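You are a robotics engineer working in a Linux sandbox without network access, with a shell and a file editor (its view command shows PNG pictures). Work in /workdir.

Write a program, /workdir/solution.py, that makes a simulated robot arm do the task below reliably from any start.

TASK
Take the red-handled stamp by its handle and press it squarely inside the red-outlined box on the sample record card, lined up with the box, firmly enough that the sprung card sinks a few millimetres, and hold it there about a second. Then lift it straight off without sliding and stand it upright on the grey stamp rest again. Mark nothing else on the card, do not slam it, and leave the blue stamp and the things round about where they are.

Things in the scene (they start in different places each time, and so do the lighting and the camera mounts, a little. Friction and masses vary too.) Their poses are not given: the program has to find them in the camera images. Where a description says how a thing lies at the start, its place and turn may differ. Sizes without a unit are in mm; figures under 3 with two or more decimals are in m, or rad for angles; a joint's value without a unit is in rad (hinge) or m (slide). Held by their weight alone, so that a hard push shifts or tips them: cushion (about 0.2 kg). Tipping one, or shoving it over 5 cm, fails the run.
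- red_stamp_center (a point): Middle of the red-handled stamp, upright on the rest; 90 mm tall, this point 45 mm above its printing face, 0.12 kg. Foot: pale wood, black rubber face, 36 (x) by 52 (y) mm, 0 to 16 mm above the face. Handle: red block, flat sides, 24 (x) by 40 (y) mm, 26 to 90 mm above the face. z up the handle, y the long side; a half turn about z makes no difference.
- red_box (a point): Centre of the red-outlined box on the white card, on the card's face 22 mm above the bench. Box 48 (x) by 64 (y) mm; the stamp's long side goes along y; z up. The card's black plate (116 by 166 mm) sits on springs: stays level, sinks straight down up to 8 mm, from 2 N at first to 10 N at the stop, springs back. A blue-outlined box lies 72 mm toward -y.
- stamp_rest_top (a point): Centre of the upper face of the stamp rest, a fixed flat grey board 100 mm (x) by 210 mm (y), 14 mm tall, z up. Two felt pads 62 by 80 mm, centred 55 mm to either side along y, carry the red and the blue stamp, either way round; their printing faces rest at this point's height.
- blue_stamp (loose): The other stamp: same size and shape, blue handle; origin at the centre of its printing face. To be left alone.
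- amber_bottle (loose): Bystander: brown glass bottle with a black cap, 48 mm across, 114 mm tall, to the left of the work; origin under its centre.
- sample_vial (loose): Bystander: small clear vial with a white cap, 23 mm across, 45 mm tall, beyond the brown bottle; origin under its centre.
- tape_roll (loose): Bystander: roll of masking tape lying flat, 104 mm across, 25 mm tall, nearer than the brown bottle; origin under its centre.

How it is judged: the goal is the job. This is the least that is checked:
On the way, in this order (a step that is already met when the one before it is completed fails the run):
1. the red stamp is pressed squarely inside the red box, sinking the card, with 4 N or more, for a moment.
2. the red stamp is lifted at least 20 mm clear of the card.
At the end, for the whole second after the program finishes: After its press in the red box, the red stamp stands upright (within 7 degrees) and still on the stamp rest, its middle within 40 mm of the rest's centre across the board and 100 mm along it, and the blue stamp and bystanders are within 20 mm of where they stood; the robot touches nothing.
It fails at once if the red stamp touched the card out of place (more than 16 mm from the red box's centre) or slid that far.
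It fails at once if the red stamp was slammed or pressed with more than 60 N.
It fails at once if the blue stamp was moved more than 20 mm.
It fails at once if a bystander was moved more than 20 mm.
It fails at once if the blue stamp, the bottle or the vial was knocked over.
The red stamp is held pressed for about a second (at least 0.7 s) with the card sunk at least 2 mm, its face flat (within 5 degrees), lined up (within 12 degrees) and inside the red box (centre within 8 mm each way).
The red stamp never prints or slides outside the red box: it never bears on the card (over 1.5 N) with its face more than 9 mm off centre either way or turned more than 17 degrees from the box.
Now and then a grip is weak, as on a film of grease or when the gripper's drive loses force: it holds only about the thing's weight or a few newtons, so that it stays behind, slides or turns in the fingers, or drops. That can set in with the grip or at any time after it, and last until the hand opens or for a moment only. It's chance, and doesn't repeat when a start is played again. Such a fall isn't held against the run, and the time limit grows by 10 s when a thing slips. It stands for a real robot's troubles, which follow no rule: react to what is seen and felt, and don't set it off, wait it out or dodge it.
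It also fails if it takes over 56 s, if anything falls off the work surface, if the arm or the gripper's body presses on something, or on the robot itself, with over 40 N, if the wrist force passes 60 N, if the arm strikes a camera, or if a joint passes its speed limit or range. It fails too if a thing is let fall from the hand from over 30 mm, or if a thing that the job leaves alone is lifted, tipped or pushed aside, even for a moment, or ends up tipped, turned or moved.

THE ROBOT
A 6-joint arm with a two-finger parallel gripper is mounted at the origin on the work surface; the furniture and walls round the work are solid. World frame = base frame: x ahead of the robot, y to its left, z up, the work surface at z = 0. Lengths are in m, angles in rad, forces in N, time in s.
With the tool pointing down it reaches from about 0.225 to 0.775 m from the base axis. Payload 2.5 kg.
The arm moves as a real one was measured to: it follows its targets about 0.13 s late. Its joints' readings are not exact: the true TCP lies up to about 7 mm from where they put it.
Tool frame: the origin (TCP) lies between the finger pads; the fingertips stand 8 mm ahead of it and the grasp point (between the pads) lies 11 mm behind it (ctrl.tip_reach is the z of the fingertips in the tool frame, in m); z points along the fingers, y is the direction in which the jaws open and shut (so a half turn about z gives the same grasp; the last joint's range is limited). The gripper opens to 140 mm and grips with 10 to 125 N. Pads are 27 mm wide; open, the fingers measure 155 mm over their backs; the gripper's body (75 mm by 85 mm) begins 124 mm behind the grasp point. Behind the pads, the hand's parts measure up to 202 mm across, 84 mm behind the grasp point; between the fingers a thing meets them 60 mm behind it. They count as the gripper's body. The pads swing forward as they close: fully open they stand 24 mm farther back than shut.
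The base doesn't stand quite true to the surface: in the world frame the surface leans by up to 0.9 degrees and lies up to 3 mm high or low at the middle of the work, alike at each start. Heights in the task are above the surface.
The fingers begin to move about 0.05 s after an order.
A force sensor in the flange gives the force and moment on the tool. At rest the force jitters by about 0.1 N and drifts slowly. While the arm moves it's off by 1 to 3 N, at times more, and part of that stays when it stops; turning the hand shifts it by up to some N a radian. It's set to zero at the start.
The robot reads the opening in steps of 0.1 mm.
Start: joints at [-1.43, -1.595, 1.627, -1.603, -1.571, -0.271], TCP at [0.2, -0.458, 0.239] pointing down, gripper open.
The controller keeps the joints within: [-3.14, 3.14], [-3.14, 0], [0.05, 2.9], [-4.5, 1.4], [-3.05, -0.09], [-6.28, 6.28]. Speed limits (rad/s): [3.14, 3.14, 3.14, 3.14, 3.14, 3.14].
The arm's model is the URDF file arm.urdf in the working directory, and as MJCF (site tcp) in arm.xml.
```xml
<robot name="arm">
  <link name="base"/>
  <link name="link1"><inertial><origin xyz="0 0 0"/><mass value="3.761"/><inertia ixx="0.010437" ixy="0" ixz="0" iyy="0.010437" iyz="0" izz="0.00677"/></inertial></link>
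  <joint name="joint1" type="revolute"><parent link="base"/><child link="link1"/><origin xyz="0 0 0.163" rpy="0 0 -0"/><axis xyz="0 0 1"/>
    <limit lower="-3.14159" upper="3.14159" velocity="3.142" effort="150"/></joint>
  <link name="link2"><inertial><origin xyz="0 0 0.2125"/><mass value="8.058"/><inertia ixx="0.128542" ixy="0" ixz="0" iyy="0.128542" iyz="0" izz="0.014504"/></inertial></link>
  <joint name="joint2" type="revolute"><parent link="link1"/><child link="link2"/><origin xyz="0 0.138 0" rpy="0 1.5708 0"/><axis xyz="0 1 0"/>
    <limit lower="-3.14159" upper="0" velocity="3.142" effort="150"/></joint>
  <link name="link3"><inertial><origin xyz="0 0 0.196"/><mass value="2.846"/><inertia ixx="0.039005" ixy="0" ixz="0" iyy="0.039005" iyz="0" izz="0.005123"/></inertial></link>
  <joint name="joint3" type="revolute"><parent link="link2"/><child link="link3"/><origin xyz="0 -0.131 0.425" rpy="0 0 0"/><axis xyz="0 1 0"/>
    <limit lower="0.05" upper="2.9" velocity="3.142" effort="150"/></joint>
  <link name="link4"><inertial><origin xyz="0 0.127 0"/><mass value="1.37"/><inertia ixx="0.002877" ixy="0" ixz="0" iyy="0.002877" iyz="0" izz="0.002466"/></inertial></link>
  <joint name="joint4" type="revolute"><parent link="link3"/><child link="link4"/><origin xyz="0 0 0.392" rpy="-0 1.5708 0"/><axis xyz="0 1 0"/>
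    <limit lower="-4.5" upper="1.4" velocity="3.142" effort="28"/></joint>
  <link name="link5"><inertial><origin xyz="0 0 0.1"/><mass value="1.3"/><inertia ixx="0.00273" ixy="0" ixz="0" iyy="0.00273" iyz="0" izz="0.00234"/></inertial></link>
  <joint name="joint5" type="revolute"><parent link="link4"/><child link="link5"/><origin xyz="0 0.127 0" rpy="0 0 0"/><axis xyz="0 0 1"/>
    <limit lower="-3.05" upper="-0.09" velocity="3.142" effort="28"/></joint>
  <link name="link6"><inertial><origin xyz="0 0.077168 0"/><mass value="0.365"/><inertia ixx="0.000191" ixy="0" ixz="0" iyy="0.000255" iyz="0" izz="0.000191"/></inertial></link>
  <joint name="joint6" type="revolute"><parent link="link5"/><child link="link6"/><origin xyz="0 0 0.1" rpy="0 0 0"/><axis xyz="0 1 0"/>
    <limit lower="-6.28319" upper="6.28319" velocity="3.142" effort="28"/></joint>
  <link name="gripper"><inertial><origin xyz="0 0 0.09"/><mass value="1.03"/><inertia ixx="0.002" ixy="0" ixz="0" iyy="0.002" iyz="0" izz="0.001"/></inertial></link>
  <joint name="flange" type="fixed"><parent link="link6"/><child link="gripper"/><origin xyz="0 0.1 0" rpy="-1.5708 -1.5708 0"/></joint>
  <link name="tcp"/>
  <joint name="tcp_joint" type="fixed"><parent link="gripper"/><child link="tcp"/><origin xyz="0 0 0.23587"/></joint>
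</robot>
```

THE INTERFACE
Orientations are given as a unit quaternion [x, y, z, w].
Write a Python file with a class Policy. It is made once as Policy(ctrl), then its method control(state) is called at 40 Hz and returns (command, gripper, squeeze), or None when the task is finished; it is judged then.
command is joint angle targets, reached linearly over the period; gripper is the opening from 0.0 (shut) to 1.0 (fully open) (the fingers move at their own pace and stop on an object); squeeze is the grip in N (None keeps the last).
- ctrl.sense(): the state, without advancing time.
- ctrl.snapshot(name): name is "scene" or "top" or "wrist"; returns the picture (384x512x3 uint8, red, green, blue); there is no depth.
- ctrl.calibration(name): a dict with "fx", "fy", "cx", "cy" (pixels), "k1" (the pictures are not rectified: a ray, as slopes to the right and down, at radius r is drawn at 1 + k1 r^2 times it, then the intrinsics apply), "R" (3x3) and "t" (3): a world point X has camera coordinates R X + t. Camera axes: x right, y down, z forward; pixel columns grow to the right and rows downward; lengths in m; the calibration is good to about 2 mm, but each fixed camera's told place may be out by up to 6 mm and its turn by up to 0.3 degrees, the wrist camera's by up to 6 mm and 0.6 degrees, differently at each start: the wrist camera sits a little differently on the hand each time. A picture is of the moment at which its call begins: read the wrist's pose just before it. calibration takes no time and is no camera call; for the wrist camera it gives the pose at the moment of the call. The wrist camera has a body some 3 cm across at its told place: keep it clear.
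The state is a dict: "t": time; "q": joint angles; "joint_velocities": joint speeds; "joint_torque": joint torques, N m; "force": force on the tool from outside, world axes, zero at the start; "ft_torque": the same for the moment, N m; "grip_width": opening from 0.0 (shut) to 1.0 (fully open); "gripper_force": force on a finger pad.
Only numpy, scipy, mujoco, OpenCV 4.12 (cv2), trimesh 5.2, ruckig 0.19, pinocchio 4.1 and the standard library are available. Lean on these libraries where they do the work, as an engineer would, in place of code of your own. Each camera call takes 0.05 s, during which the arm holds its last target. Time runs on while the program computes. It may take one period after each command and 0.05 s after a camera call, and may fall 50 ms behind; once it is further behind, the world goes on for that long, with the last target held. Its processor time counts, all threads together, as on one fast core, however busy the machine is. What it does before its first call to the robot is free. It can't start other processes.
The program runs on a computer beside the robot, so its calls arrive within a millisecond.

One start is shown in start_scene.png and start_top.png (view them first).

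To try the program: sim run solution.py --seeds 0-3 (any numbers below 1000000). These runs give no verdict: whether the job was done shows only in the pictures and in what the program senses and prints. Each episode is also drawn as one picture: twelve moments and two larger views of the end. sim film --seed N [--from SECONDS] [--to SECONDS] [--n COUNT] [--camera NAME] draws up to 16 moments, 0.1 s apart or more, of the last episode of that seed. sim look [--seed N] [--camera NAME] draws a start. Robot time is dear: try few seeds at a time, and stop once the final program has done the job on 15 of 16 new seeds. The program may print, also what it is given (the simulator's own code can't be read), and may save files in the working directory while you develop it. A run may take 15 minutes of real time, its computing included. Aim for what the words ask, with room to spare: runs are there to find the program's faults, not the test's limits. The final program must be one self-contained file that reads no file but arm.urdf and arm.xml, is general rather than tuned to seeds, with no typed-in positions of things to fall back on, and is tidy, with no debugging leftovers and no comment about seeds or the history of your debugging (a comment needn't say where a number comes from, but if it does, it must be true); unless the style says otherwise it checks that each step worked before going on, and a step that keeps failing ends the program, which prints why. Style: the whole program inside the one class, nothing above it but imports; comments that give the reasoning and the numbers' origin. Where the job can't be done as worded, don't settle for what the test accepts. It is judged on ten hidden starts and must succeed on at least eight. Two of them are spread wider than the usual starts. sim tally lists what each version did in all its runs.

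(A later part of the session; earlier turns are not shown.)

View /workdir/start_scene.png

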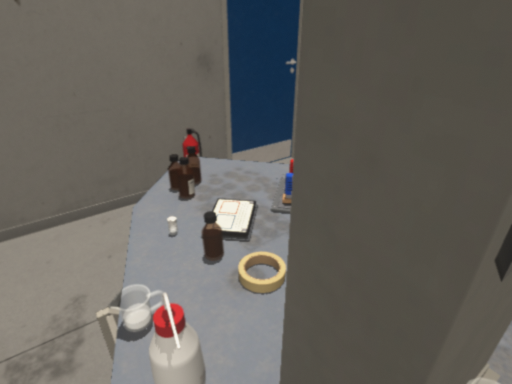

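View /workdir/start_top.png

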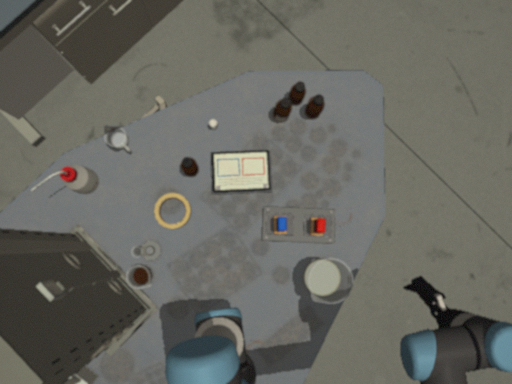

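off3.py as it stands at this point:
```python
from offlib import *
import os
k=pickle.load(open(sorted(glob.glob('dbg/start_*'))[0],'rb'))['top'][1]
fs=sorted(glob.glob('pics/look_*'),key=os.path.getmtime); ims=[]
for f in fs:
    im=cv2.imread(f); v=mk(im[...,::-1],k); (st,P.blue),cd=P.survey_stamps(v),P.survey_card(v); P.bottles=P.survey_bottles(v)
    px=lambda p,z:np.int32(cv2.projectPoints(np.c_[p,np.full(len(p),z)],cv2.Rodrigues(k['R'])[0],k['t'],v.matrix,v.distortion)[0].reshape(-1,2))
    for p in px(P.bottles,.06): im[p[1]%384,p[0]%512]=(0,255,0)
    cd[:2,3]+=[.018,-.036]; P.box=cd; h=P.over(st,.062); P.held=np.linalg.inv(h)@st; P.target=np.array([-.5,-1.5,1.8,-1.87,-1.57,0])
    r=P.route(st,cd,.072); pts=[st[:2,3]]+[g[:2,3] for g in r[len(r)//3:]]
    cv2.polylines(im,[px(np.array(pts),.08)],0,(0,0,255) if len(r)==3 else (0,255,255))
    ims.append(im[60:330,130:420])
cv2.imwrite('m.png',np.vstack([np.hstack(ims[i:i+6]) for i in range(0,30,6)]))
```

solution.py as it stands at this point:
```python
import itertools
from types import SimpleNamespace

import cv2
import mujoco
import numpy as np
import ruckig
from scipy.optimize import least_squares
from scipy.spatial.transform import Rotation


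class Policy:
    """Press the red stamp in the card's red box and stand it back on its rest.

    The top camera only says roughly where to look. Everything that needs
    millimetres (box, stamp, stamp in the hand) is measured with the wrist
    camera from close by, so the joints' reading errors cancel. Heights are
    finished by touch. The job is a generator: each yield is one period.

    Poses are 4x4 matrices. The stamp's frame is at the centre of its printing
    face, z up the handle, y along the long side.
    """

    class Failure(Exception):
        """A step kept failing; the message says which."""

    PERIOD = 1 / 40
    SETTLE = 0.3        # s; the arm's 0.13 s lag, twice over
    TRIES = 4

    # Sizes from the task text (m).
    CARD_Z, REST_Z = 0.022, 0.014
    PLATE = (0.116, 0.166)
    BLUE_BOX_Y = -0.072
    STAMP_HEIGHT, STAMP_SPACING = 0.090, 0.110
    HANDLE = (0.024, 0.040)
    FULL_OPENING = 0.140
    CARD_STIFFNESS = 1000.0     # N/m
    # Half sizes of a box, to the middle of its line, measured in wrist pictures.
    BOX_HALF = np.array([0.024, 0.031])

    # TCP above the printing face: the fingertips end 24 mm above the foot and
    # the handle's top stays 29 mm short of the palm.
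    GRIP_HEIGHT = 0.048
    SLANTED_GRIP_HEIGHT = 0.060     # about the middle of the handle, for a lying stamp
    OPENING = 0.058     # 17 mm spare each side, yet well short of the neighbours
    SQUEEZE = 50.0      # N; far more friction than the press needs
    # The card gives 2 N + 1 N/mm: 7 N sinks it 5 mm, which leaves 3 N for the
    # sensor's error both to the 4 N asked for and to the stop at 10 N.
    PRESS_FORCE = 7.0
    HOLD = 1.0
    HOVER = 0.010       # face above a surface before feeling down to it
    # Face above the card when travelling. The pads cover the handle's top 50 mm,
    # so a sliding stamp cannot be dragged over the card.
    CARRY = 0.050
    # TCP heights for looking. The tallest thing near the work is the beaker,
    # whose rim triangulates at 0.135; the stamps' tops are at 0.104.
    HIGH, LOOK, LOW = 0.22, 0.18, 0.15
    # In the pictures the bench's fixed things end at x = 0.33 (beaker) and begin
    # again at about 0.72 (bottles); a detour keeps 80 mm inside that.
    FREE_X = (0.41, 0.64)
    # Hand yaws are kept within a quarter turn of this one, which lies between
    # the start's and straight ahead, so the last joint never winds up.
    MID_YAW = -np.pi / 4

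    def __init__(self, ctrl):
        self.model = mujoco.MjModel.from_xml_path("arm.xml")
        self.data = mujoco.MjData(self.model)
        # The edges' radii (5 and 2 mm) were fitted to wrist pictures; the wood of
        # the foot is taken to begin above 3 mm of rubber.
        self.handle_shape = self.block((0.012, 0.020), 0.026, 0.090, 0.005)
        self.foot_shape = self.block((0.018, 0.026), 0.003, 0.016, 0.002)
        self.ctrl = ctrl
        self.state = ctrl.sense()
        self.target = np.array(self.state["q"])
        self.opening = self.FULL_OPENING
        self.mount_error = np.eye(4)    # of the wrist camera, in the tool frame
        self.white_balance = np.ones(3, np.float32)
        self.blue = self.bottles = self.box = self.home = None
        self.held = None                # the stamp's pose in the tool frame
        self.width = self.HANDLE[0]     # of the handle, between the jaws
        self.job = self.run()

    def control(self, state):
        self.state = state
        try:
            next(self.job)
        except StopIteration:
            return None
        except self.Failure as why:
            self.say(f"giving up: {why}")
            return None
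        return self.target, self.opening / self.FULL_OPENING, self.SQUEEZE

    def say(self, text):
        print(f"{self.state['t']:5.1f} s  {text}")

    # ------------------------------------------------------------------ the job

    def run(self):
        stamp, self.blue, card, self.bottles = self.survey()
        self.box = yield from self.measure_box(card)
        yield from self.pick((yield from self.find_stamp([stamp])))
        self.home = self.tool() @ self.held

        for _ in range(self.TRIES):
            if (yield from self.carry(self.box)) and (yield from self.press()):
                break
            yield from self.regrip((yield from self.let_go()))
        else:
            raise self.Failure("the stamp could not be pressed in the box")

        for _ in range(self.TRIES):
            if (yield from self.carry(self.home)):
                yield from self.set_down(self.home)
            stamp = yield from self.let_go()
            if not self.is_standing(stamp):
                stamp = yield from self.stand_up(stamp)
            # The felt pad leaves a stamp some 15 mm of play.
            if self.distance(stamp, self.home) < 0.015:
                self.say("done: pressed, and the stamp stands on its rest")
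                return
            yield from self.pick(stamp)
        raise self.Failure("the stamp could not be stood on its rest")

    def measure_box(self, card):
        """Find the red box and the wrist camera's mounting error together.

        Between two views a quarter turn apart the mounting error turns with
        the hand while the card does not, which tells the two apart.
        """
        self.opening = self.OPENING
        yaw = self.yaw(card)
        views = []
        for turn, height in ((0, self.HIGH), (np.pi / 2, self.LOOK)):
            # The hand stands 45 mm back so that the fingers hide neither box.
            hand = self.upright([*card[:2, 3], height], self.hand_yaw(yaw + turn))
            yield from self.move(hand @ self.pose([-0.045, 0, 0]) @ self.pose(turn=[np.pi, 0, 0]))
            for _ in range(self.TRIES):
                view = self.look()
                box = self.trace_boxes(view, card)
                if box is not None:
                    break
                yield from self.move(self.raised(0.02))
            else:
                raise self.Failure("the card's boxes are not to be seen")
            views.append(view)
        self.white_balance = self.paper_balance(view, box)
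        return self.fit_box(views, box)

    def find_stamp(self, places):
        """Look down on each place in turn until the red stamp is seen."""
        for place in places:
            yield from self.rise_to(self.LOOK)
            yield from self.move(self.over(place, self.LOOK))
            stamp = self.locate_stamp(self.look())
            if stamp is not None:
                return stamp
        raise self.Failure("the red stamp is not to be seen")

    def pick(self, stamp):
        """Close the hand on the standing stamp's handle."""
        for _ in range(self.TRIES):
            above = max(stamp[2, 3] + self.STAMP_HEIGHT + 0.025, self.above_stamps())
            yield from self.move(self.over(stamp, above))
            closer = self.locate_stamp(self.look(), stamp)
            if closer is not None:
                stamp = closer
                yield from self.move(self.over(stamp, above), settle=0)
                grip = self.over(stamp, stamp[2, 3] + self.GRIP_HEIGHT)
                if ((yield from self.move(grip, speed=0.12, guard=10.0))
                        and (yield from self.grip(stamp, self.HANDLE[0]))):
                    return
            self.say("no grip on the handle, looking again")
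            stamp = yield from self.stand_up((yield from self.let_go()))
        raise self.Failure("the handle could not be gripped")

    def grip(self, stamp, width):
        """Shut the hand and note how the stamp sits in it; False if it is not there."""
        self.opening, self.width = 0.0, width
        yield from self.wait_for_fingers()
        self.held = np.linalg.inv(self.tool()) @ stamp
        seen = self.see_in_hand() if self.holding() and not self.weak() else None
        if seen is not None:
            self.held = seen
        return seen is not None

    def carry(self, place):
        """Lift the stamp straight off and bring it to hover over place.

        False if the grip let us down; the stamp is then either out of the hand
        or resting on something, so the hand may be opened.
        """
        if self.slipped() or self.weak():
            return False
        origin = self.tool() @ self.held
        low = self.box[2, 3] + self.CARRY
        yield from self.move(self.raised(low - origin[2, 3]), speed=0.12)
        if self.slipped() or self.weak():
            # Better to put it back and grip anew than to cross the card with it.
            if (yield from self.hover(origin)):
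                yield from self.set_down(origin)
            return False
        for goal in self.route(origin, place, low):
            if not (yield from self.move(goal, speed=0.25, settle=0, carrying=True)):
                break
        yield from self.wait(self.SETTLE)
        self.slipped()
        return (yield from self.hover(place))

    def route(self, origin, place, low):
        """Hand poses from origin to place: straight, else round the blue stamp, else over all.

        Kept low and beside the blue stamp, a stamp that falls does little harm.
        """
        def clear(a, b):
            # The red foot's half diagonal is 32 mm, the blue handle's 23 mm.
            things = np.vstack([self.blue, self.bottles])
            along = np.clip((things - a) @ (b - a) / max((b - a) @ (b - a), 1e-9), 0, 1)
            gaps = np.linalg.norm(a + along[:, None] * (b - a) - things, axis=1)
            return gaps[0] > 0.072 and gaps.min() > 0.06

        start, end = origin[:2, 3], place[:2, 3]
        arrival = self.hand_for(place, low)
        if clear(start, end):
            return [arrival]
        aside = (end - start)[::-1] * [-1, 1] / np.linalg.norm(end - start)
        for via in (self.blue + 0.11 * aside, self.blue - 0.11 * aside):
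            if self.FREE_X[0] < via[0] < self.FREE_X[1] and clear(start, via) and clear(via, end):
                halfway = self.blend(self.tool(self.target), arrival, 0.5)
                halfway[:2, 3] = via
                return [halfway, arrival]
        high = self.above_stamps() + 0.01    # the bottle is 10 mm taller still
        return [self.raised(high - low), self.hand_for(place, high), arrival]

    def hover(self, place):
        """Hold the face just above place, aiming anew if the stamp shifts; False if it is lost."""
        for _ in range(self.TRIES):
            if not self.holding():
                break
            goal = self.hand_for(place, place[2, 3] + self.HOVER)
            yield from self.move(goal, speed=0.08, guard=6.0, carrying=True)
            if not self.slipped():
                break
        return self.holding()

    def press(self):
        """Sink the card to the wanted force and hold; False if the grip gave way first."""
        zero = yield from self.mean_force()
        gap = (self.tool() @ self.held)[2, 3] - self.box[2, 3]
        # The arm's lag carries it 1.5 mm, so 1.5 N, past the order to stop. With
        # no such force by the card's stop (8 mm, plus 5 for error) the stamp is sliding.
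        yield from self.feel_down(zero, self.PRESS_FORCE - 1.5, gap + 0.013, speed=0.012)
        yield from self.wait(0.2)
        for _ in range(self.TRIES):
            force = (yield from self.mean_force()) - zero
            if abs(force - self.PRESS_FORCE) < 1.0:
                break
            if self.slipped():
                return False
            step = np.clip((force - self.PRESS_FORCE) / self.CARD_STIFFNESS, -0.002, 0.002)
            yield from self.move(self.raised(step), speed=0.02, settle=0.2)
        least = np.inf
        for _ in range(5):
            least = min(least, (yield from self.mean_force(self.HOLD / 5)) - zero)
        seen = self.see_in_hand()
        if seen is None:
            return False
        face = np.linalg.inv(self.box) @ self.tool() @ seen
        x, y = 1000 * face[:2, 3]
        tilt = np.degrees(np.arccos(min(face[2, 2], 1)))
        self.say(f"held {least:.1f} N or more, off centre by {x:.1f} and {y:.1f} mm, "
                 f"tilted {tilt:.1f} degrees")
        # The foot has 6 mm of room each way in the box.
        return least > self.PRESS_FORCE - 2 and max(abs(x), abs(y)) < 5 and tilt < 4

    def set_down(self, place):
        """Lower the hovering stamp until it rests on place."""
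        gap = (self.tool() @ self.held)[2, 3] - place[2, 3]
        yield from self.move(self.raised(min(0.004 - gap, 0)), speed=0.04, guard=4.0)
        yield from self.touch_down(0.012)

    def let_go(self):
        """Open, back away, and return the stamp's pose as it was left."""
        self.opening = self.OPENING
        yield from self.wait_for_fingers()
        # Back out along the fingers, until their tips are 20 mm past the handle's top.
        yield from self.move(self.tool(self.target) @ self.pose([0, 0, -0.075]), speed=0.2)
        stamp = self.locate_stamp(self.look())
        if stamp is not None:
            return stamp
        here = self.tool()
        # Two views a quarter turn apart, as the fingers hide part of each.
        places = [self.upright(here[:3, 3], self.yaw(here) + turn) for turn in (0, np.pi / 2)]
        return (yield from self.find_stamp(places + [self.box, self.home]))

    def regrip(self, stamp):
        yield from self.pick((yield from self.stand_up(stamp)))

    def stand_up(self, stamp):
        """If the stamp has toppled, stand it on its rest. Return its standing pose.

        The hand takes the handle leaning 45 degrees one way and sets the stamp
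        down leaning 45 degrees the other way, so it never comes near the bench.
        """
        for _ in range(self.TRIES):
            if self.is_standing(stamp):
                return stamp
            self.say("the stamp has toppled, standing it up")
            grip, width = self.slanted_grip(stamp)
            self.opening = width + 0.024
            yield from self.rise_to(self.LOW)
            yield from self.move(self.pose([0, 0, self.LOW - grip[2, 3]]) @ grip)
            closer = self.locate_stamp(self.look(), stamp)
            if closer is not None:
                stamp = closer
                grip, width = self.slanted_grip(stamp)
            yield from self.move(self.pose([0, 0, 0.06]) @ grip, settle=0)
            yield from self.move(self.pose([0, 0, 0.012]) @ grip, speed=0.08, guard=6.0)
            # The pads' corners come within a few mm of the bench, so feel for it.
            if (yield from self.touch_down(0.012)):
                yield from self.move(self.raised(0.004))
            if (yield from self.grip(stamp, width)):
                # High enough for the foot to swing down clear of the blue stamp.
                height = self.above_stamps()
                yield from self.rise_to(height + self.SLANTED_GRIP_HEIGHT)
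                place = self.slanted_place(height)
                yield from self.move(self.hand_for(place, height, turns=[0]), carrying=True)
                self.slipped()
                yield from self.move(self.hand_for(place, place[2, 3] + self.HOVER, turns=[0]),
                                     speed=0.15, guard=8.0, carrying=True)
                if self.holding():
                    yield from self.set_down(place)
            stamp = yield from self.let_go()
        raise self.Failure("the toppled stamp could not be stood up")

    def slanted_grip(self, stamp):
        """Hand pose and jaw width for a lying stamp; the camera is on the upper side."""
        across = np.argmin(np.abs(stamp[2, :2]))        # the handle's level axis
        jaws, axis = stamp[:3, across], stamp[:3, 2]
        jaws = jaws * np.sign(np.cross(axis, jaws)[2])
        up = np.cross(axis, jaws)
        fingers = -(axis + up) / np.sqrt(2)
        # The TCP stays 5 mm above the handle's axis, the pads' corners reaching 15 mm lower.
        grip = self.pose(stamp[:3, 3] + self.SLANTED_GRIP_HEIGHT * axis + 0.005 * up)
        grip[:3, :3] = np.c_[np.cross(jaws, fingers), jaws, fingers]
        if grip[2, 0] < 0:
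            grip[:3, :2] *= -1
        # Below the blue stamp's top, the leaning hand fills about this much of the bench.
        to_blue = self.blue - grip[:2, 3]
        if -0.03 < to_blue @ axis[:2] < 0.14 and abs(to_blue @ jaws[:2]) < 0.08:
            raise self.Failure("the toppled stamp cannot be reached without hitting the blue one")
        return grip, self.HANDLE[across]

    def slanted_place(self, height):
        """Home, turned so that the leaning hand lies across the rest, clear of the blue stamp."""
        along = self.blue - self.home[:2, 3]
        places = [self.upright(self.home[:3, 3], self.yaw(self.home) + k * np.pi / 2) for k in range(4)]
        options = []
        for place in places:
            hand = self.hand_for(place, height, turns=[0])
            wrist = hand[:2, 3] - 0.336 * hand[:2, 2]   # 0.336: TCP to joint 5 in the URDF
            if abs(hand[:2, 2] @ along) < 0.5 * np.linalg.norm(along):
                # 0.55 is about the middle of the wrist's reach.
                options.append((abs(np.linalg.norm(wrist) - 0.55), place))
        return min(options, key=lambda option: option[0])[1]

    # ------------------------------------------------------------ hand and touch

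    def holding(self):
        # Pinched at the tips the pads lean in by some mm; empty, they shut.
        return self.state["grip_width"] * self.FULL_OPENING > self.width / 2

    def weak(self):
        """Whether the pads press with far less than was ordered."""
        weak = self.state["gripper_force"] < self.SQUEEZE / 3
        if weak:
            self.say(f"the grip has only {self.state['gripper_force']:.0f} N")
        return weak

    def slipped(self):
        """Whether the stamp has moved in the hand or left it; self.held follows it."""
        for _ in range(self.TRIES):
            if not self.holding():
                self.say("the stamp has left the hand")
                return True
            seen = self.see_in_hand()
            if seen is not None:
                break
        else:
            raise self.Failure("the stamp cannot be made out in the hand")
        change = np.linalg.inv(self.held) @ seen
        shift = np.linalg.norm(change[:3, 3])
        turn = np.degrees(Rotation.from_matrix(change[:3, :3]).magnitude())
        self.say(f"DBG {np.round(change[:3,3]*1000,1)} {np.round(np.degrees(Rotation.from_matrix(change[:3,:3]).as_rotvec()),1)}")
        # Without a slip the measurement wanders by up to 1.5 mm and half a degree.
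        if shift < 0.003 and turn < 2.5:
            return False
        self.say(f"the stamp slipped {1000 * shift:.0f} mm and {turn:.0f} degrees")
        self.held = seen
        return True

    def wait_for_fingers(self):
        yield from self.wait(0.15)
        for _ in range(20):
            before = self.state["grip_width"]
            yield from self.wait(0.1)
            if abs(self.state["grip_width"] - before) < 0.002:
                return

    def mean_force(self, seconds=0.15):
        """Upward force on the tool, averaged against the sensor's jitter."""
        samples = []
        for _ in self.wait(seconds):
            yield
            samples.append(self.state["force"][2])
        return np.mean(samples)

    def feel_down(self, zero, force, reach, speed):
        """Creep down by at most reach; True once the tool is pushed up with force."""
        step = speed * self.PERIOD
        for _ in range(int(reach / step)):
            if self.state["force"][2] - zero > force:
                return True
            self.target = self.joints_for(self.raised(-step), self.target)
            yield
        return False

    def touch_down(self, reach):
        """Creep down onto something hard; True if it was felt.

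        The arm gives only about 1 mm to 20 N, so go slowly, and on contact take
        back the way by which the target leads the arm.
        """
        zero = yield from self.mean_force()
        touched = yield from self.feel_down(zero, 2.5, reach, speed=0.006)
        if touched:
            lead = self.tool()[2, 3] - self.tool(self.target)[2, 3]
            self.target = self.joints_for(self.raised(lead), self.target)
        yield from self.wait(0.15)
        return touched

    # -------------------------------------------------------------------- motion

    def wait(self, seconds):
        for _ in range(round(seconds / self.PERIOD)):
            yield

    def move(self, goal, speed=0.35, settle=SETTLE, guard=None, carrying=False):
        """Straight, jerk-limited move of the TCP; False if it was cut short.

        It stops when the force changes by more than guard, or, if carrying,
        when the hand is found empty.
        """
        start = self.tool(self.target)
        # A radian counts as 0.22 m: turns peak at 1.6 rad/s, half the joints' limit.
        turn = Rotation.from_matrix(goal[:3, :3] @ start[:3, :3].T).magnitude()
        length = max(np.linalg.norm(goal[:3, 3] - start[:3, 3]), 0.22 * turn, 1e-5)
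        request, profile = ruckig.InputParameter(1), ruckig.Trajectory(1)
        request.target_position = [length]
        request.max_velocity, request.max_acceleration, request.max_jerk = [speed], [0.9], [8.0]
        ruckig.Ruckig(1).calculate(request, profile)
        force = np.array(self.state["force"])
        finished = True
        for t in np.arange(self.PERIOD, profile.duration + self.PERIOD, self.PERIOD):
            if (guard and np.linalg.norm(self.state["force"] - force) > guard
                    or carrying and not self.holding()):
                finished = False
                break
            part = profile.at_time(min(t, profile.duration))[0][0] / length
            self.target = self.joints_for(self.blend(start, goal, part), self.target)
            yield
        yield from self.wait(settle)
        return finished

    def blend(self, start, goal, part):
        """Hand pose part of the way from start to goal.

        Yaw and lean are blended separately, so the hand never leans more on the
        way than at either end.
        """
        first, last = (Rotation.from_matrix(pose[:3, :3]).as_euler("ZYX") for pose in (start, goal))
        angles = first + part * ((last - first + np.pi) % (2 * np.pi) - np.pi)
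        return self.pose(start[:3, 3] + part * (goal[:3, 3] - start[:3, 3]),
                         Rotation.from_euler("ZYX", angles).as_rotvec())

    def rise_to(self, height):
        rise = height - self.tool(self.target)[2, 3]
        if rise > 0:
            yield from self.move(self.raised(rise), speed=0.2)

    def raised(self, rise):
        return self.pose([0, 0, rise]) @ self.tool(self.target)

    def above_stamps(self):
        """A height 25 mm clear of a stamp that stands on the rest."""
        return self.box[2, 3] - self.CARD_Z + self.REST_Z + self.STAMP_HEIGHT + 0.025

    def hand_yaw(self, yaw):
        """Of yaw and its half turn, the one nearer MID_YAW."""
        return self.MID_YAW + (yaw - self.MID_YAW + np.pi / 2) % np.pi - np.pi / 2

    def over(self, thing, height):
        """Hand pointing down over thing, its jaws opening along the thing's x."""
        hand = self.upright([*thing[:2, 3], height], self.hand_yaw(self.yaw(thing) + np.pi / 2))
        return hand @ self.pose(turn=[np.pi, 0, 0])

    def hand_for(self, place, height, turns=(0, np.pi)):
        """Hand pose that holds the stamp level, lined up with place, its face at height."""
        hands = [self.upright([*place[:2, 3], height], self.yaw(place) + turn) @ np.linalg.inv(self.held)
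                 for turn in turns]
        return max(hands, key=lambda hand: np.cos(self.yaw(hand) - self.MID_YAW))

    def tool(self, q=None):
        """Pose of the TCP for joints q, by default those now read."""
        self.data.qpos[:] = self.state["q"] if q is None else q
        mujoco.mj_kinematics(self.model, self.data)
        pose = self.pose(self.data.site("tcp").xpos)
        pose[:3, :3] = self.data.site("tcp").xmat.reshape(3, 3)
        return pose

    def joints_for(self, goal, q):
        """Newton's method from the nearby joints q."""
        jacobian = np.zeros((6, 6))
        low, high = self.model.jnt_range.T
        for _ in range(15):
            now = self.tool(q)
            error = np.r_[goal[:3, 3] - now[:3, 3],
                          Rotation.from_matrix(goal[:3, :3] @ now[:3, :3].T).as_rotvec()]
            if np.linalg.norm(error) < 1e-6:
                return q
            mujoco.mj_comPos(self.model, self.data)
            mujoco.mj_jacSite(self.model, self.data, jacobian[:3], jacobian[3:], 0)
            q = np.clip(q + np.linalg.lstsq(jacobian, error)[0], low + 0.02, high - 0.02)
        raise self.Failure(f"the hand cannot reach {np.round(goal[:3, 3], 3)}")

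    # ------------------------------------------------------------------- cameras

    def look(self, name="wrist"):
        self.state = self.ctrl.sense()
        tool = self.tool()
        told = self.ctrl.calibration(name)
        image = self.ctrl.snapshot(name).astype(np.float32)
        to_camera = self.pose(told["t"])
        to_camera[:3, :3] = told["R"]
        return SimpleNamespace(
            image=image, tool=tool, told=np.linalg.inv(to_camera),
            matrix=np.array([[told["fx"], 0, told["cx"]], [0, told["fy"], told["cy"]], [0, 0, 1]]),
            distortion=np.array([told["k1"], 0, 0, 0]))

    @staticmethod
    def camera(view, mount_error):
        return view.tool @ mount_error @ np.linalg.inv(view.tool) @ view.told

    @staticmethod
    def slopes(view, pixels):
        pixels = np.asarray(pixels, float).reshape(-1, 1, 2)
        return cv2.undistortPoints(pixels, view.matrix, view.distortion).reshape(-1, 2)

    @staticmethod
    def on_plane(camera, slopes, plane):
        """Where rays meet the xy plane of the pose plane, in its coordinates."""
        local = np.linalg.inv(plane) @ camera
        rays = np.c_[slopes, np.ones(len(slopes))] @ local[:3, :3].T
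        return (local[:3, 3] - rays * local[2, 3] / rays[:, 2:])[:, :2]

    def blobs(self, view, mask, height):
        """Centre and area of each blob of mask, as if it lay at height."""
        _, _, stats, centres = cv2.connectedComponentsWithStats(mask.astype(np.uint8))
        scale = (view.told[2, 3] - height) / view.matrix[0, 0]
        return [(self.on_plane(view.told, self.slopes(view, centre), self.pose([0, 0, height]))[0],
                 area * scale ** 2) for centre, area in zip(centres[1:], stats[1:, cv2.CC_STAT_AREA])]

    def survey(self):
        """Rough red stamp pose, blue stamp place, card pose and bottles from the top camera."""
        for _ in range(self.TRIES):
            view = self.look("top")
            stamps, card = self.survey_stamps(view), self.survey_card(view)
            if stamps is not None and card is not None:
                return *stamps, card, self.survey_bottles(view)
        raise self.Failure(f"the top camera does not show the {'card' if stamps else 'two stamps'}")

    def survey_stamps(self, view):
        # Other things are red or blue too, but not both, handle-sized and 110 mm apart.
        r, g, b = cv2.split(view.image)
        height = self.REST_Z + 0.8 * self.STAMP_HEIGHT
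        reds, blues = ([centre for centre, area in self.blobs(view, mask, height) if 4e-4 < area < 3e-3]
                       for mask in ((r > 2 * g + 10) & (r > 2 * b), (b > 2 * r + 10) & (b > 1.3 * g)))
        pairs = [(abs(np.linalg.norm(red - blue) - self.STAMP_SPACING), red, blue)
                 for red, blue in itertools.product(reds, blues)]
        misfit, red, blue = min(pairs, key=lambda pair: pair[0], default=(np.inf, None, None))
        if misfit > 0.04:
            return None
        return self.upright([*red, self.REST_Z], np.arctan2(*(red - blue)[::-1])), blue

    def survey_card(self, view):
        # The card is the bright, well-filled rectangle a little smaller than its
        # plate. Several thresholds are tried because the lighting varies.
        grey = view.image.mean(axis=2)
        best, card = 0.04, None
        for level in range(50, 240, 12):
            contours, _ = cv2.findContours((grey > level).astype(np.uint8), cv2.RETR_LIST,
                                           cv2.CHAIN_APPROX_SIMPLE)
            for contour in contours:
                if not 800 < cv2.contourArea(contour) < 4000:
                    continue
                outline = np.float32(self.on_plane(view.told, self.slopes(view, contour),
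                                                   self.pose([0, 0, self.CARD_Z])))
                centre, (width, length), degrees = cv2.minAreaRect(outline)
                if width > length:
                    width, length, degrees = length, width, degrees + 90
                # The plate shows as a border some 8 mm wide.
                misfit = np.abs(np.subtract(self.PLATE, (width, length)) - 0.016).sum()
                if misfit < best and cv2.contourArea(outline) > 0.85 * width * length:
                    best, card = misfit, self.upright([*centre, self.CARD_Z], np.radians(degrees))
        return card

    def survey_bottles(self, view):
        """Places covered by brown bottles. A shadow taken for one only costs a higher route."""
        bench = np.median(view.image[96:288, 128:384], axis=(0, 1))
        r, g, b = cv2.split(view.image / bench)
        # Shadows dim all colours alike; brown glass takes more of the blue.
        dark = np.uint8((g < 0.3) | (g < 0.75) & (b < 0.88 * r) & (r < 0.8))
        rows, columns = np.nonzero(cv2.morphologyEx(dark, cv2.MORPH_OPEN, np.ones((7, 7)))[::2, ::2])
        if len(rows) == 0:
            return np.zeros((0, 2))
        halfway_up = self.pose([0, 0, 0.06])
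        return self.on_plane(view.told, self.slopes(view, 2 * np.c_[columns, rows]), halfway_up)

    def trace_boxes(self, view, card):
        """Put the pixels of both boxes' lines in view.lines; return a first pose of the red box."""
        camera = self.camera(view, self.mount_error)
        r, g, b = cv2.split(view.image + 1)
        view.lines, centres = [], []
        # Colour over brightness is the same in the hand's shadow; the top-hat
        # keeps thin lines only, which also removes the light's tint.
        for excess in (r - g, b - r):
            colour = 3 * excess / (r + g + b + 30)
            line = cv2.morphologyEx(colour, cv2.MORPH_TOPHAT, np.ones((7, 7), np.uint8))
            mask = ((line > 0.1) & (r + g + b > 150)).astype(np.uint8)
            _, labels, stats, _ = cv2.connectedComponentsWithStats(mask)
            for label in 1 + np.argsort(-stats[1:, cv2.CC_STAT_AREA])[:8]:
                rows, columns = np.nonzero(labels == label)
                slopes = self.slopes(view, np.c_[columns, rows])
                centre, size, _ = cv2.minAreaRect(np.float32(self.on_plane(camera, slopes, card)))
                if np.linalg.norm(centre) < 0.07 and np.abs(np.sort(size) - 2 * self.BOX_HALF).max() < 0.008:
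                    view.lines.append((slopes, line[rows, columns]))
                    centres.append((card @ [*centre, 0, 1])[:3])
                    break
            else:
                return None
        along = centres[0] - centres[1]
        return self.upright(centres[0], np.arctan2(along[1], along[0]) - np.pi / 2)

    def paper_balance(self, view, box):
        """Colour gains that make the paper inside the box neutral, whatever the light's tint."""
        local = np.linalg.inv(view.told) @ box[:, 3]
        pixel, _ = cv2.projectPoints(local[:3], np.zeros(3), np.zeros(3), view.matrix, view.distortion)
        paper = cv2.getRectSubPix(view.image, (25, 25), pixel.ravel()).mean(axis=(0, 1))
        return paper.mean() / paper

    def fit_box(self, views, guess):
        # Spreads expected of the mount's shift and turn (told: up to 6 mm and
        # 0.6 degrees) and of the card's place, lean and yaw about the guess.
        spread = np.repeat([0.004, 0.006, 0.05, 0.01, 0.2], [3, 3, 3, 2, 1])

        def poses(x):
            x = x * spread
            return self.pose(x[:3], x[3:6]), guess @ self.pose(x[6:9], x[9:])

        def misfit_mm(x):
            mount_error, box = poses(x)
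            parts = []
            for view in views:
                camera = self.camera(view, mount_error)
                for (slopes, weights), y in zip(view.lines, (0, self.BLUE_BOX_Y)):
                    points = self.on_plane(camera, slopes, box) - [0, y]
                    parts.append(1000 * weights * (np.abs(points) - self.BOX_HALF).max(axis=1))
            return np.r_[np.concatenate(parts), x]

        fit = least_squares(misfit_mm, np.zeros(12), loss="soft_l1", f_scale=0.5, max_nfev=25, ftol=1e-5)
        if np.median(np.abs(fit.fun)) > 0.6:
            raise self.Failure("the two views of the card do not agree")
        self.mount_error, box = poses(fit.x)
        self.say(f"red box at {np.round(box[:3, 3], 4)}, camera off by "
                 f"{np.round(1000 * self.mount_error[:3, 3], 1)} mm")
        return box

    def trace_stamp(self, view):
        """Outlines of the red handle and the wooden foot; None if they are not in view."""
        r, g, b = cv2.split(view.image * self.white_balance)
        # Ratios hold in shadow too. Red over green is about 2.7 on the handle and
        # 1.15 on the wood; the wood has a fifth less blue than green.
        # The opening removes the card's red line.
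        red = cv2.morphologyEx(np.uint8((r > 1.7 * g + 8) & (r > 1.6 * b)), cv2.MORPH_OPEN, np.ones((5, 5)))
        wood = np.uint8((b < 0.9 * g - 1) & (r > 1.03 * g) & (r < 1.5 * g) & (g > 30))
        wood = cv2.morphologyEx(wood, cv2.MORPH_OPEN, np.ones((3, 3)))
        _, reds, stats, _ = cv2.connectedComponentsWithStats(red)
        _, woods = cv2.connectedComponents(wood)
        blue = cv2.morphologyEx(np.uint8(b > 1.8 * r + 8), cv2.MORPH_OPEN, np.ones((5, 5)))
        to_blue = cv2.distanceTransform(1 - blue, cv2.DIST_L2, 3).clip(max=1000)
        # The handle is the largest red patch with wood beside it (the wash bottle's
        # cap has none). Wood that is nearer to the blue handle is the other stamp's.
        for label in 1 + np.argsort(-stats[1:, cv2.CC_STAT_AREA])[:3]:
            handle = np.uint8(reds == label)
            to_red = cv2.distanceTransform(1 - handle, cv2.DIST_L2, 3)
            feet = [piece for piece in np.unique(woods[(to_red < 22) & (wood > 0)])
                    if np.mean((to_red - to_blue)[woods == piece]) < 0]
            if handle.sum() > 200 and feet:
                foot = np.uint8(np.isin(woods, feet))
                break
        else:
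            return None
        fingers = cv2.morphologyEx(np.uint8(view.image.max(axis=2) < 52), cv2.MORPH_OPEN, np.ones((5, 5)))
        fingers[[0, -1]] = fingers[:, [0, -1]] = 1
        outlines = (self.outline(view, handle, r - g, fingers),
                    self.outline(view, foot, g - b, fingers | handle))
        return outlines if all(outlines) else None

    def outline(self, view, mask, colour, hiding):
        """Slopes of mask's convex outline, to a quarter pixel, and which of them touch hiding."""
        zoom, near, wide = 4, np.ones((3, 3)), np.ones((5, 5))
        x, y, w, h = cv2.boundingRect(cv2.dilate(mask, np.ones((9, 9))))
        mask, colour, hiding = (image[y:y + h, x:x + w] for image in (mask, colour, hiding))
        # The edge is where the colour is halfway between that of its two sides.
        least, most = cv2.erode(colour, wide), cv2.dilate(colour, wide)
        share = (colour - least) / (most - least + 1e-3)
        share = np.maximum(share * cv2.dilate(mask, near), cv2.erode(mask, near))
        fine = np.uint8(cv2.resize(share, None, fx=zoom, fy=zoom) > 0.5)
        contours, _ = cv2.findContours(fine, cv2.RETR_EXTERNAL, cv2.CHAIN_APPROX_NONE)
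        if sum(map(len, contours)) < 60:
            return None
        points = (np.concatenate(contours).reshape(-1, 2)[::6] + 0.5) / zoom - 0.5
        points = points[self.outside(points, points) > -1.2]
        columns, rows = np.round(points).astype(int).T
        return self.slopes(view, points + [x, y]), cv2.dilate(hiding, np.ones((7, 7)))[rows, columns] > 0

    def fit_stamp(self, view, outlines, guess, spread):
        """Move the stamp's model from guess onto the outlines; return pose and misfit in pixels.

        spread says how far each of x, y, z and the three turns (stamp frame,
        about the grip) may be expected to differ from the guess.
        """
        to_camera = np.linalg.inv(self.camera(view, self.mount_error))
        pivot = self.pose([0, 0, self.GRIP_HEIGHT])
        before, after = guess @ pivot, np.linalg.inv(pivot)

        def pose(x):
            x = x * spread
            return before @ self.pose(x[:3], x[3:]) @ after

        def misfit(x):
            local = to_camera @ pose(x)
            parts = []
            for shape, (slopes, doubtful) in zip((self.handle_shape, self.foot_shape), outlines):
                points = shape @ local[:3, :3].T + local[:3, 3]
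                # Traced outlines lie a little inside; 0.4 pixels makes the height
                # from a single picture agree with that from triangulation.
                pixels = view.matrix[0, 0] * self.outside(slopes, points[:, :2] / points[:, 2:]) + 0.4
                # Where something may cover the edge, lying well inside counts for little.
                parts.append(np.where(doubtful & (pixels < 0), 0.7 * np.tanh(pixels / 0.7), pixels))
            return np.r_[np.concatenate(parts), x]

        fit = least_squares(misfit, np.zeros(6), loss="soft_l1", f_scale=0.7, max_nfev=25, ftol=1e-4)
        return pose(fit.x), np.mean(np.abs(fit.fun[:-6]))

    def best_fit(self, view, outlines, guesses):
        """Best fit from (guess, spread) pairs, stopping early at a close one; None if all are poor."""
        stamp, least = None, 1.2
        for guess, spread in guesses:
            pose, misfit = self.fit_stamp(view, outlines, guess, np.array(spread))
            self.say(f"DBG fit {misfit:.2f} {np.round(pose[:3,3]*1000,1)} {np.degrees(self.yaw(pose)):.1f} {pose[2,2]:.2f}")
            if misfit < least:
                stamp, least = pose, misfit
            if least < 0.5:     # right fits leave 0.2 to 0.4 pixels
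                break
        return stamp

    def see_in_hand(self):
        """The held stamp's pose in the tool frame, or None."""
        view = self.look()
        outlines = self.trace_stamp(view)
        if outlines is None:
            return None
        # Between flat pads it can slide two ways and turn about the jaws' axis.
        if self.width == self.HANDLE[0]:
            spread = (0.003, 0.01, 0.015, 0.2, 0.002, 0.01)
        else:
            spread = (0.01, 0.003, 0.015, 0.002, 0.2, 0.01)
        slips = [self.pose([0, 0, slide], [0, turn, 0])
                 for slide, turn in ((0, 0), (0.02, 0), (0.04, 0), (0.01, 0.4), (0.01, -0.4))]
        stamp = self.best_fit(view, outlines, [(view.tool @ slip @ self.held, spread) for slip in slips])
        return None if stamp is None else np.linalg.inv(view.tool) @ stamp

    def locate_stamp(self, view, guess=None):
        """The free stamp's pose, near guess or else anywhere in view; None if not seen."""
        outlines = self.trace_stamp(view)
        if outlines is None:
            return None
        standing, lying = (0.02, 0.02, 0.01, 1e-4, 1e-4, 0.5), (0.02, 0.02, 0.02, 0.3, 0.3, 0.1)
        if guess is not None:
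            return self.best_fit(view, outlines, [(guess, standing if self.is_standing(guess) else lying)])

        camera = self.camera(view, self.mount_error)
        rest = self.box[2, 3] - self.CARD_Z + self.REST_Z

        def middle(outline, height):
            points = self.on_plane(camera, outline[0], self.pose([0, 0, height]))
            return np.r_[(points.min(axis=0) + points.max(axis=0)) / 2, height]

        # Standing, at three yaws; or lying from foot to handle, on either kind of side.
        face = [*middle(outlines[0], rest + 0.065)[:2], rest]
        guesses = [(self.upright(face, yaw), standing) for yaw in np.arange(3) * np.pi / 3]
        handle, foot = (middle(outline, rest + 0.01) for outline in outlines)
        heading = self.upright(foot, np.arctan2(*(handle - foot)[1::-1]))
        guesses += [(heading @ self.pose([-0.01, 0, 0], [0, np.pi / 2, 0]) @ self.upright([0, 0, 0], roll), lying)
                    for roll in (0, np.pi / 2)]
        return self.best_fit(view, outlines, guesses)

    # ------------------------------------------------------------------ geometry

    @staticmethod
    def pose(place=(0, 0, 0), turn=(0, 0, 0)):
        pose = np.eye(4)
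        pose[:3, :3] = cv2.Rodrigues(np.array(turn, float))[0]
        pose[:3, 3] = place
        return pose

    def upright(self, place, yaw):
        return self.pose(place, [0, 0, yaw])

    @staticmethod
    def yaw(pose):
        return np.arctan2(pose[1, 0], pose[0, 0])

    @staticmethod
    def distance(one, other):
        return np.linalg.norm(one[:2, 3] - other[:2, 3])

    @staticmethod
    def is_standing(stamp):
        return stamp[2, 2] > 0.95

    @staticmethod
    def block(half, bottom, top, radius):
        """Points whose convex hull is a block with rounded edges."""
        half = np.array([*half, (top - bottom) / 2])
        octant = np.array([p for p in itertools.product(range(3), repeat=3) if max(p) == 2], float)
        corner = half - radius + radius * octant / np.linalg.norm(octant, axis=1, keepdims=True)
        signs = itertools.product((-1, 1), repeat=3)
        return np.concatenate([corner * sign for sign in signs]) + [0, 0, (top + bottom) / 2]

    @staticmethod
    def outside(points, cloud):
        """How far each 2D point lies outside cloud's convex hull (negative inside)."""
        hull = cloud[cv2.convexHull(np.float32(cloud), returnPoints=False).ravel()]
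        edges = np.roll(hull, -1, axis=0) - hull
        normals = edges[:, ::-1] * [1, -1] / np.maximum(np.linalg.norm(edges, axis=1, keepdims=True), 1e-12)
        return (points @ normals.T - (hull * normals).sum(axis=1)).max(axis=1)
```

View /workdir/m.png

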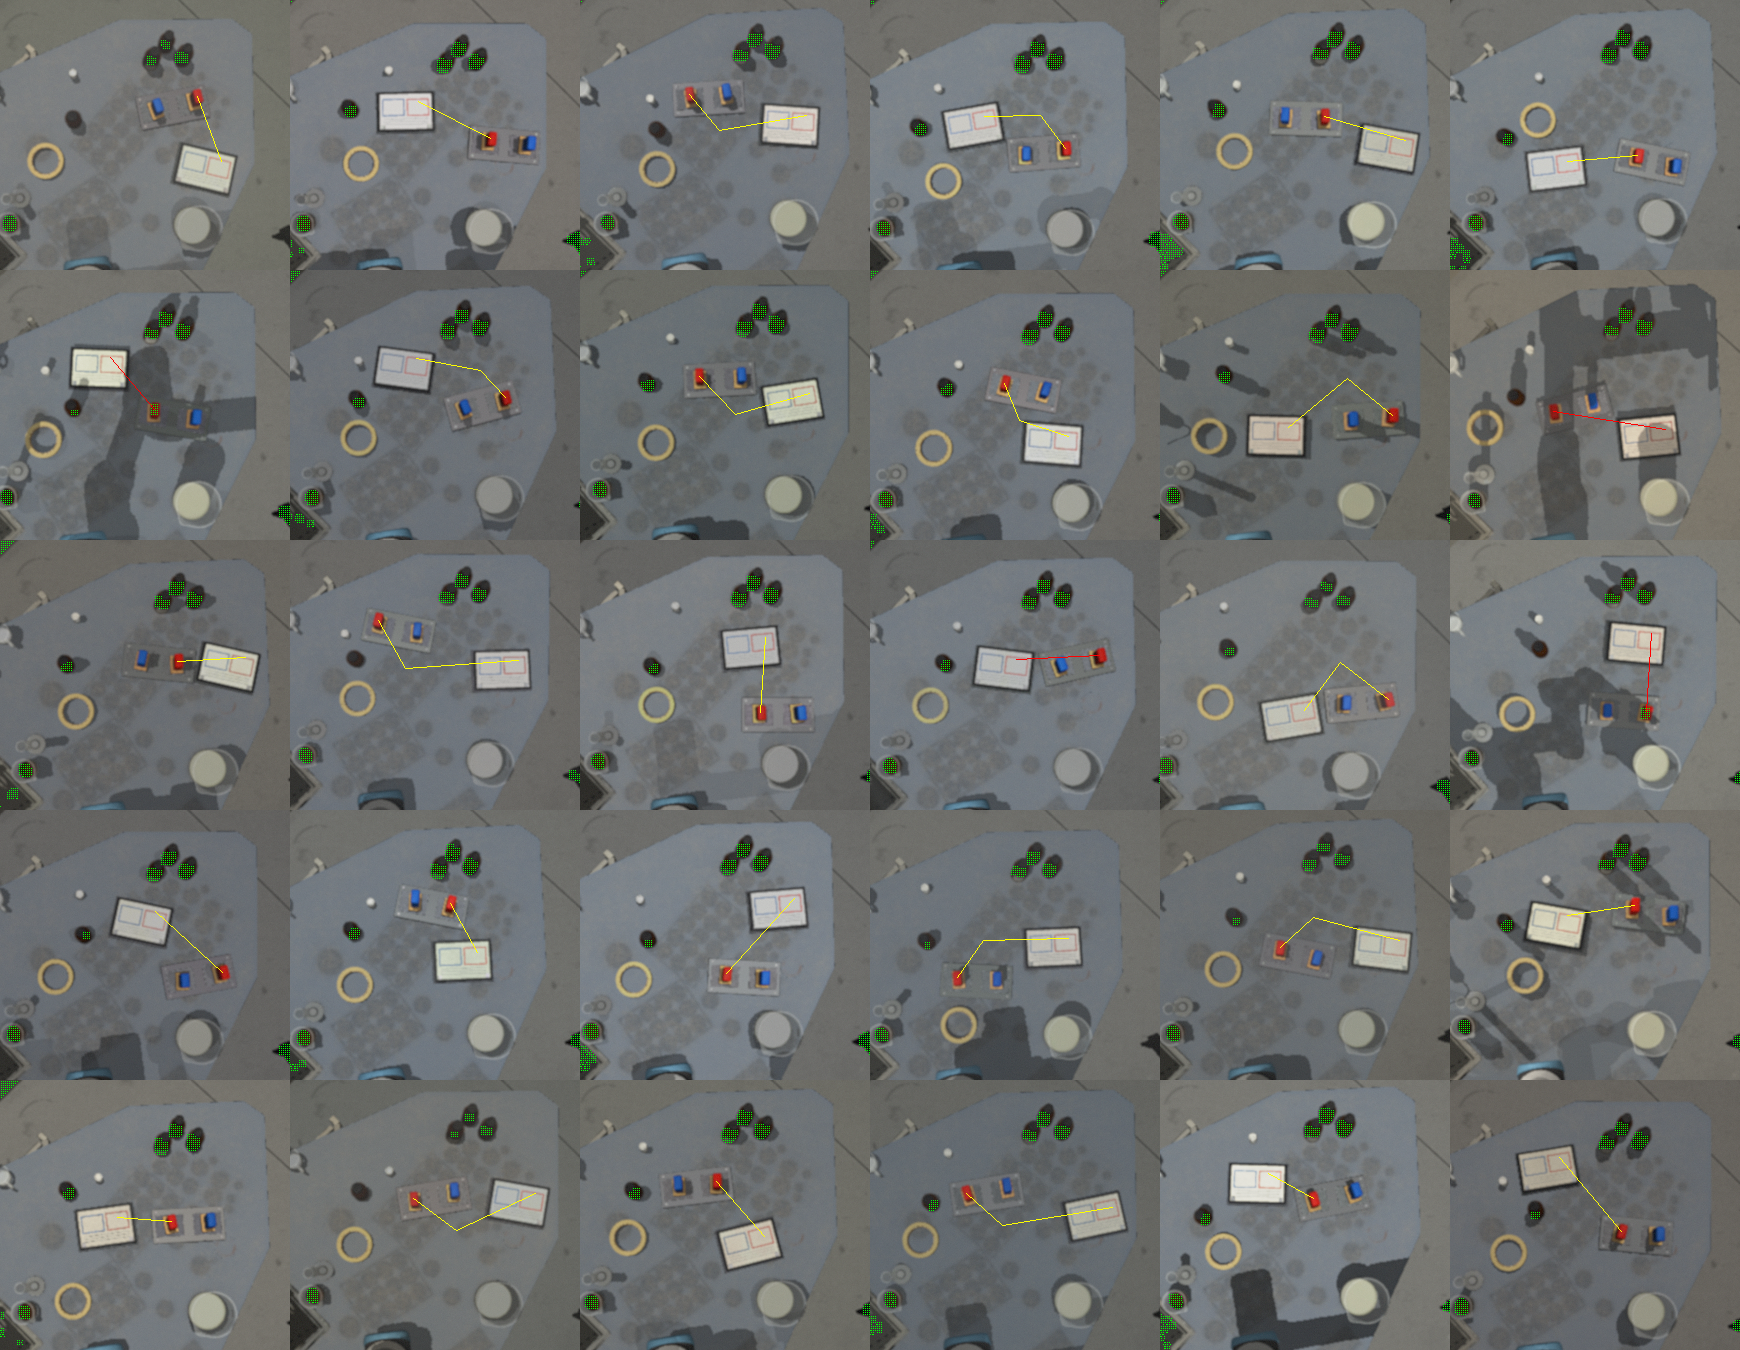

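```bash
cd /workdir; python3 - <<'E'
s=open('solution.py').read()
i=s.index("    def survey_bottles");j=s.index("    def trace_boxes")
s=s[:i]+'''    def survey_bottles(self, view, stamps):
        """Places covered by brown bottles. A shadow taken for one only costs a higher route."""
        bench = np.median(view.image[96:288, 128:384], axis=(0, 1))
        r, g, b = cv2.split(cv2.blur(view.image, (3, 3)) / bench)
        # Shadows dim all colours alike; brown glass takes more of the blue. The
        # black cap is taken in as the dark patch next to the brown.
        brown = cv2.erode(np.uint8((g < 0.7) & (b < 0.85 * r) & (r < 0.8)), np.ones((2, 2)))
        dark = cv2.morphologyEx(np.uint8((g < 0.7) & (r < 0.8)), cv2.MORPH_OPEN, np.ones((9, 9)))
        rows, columns = np.nonzero((dark & cv2.dilate(brown, np.ones((9, 9))))[::2, ::2])
        if len(rows) == 0:
            return np.zeros((0, 2))
        halfway_up = self.pose([0, 0, 0.06])
        places = self.on_plane(view.told, self.slopes(view, 2 * np.c_[columns, rows]), halfway_up)
        # A stamp in shadow looks brown too.
        return places[np.linalg.norm(places[:, None] - stamps, axis=2).min(axis=1) > 0.055]

'''+s[j:]
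s=s.replace("""                return *stamps, card, self.survey_bottles(view)
""","""                red, blue = stamps
                return red, blue, card, self.survey_bottles(view, [red[:2, 3], blue])
""")
open('solution.py','w').write(s)
E
sed -i 's/survey_bottles(v)/survey_bottles(v,[st[:2,3],P.blue])/' off3.py; python3 off3.py
```

View /workdir/m.png

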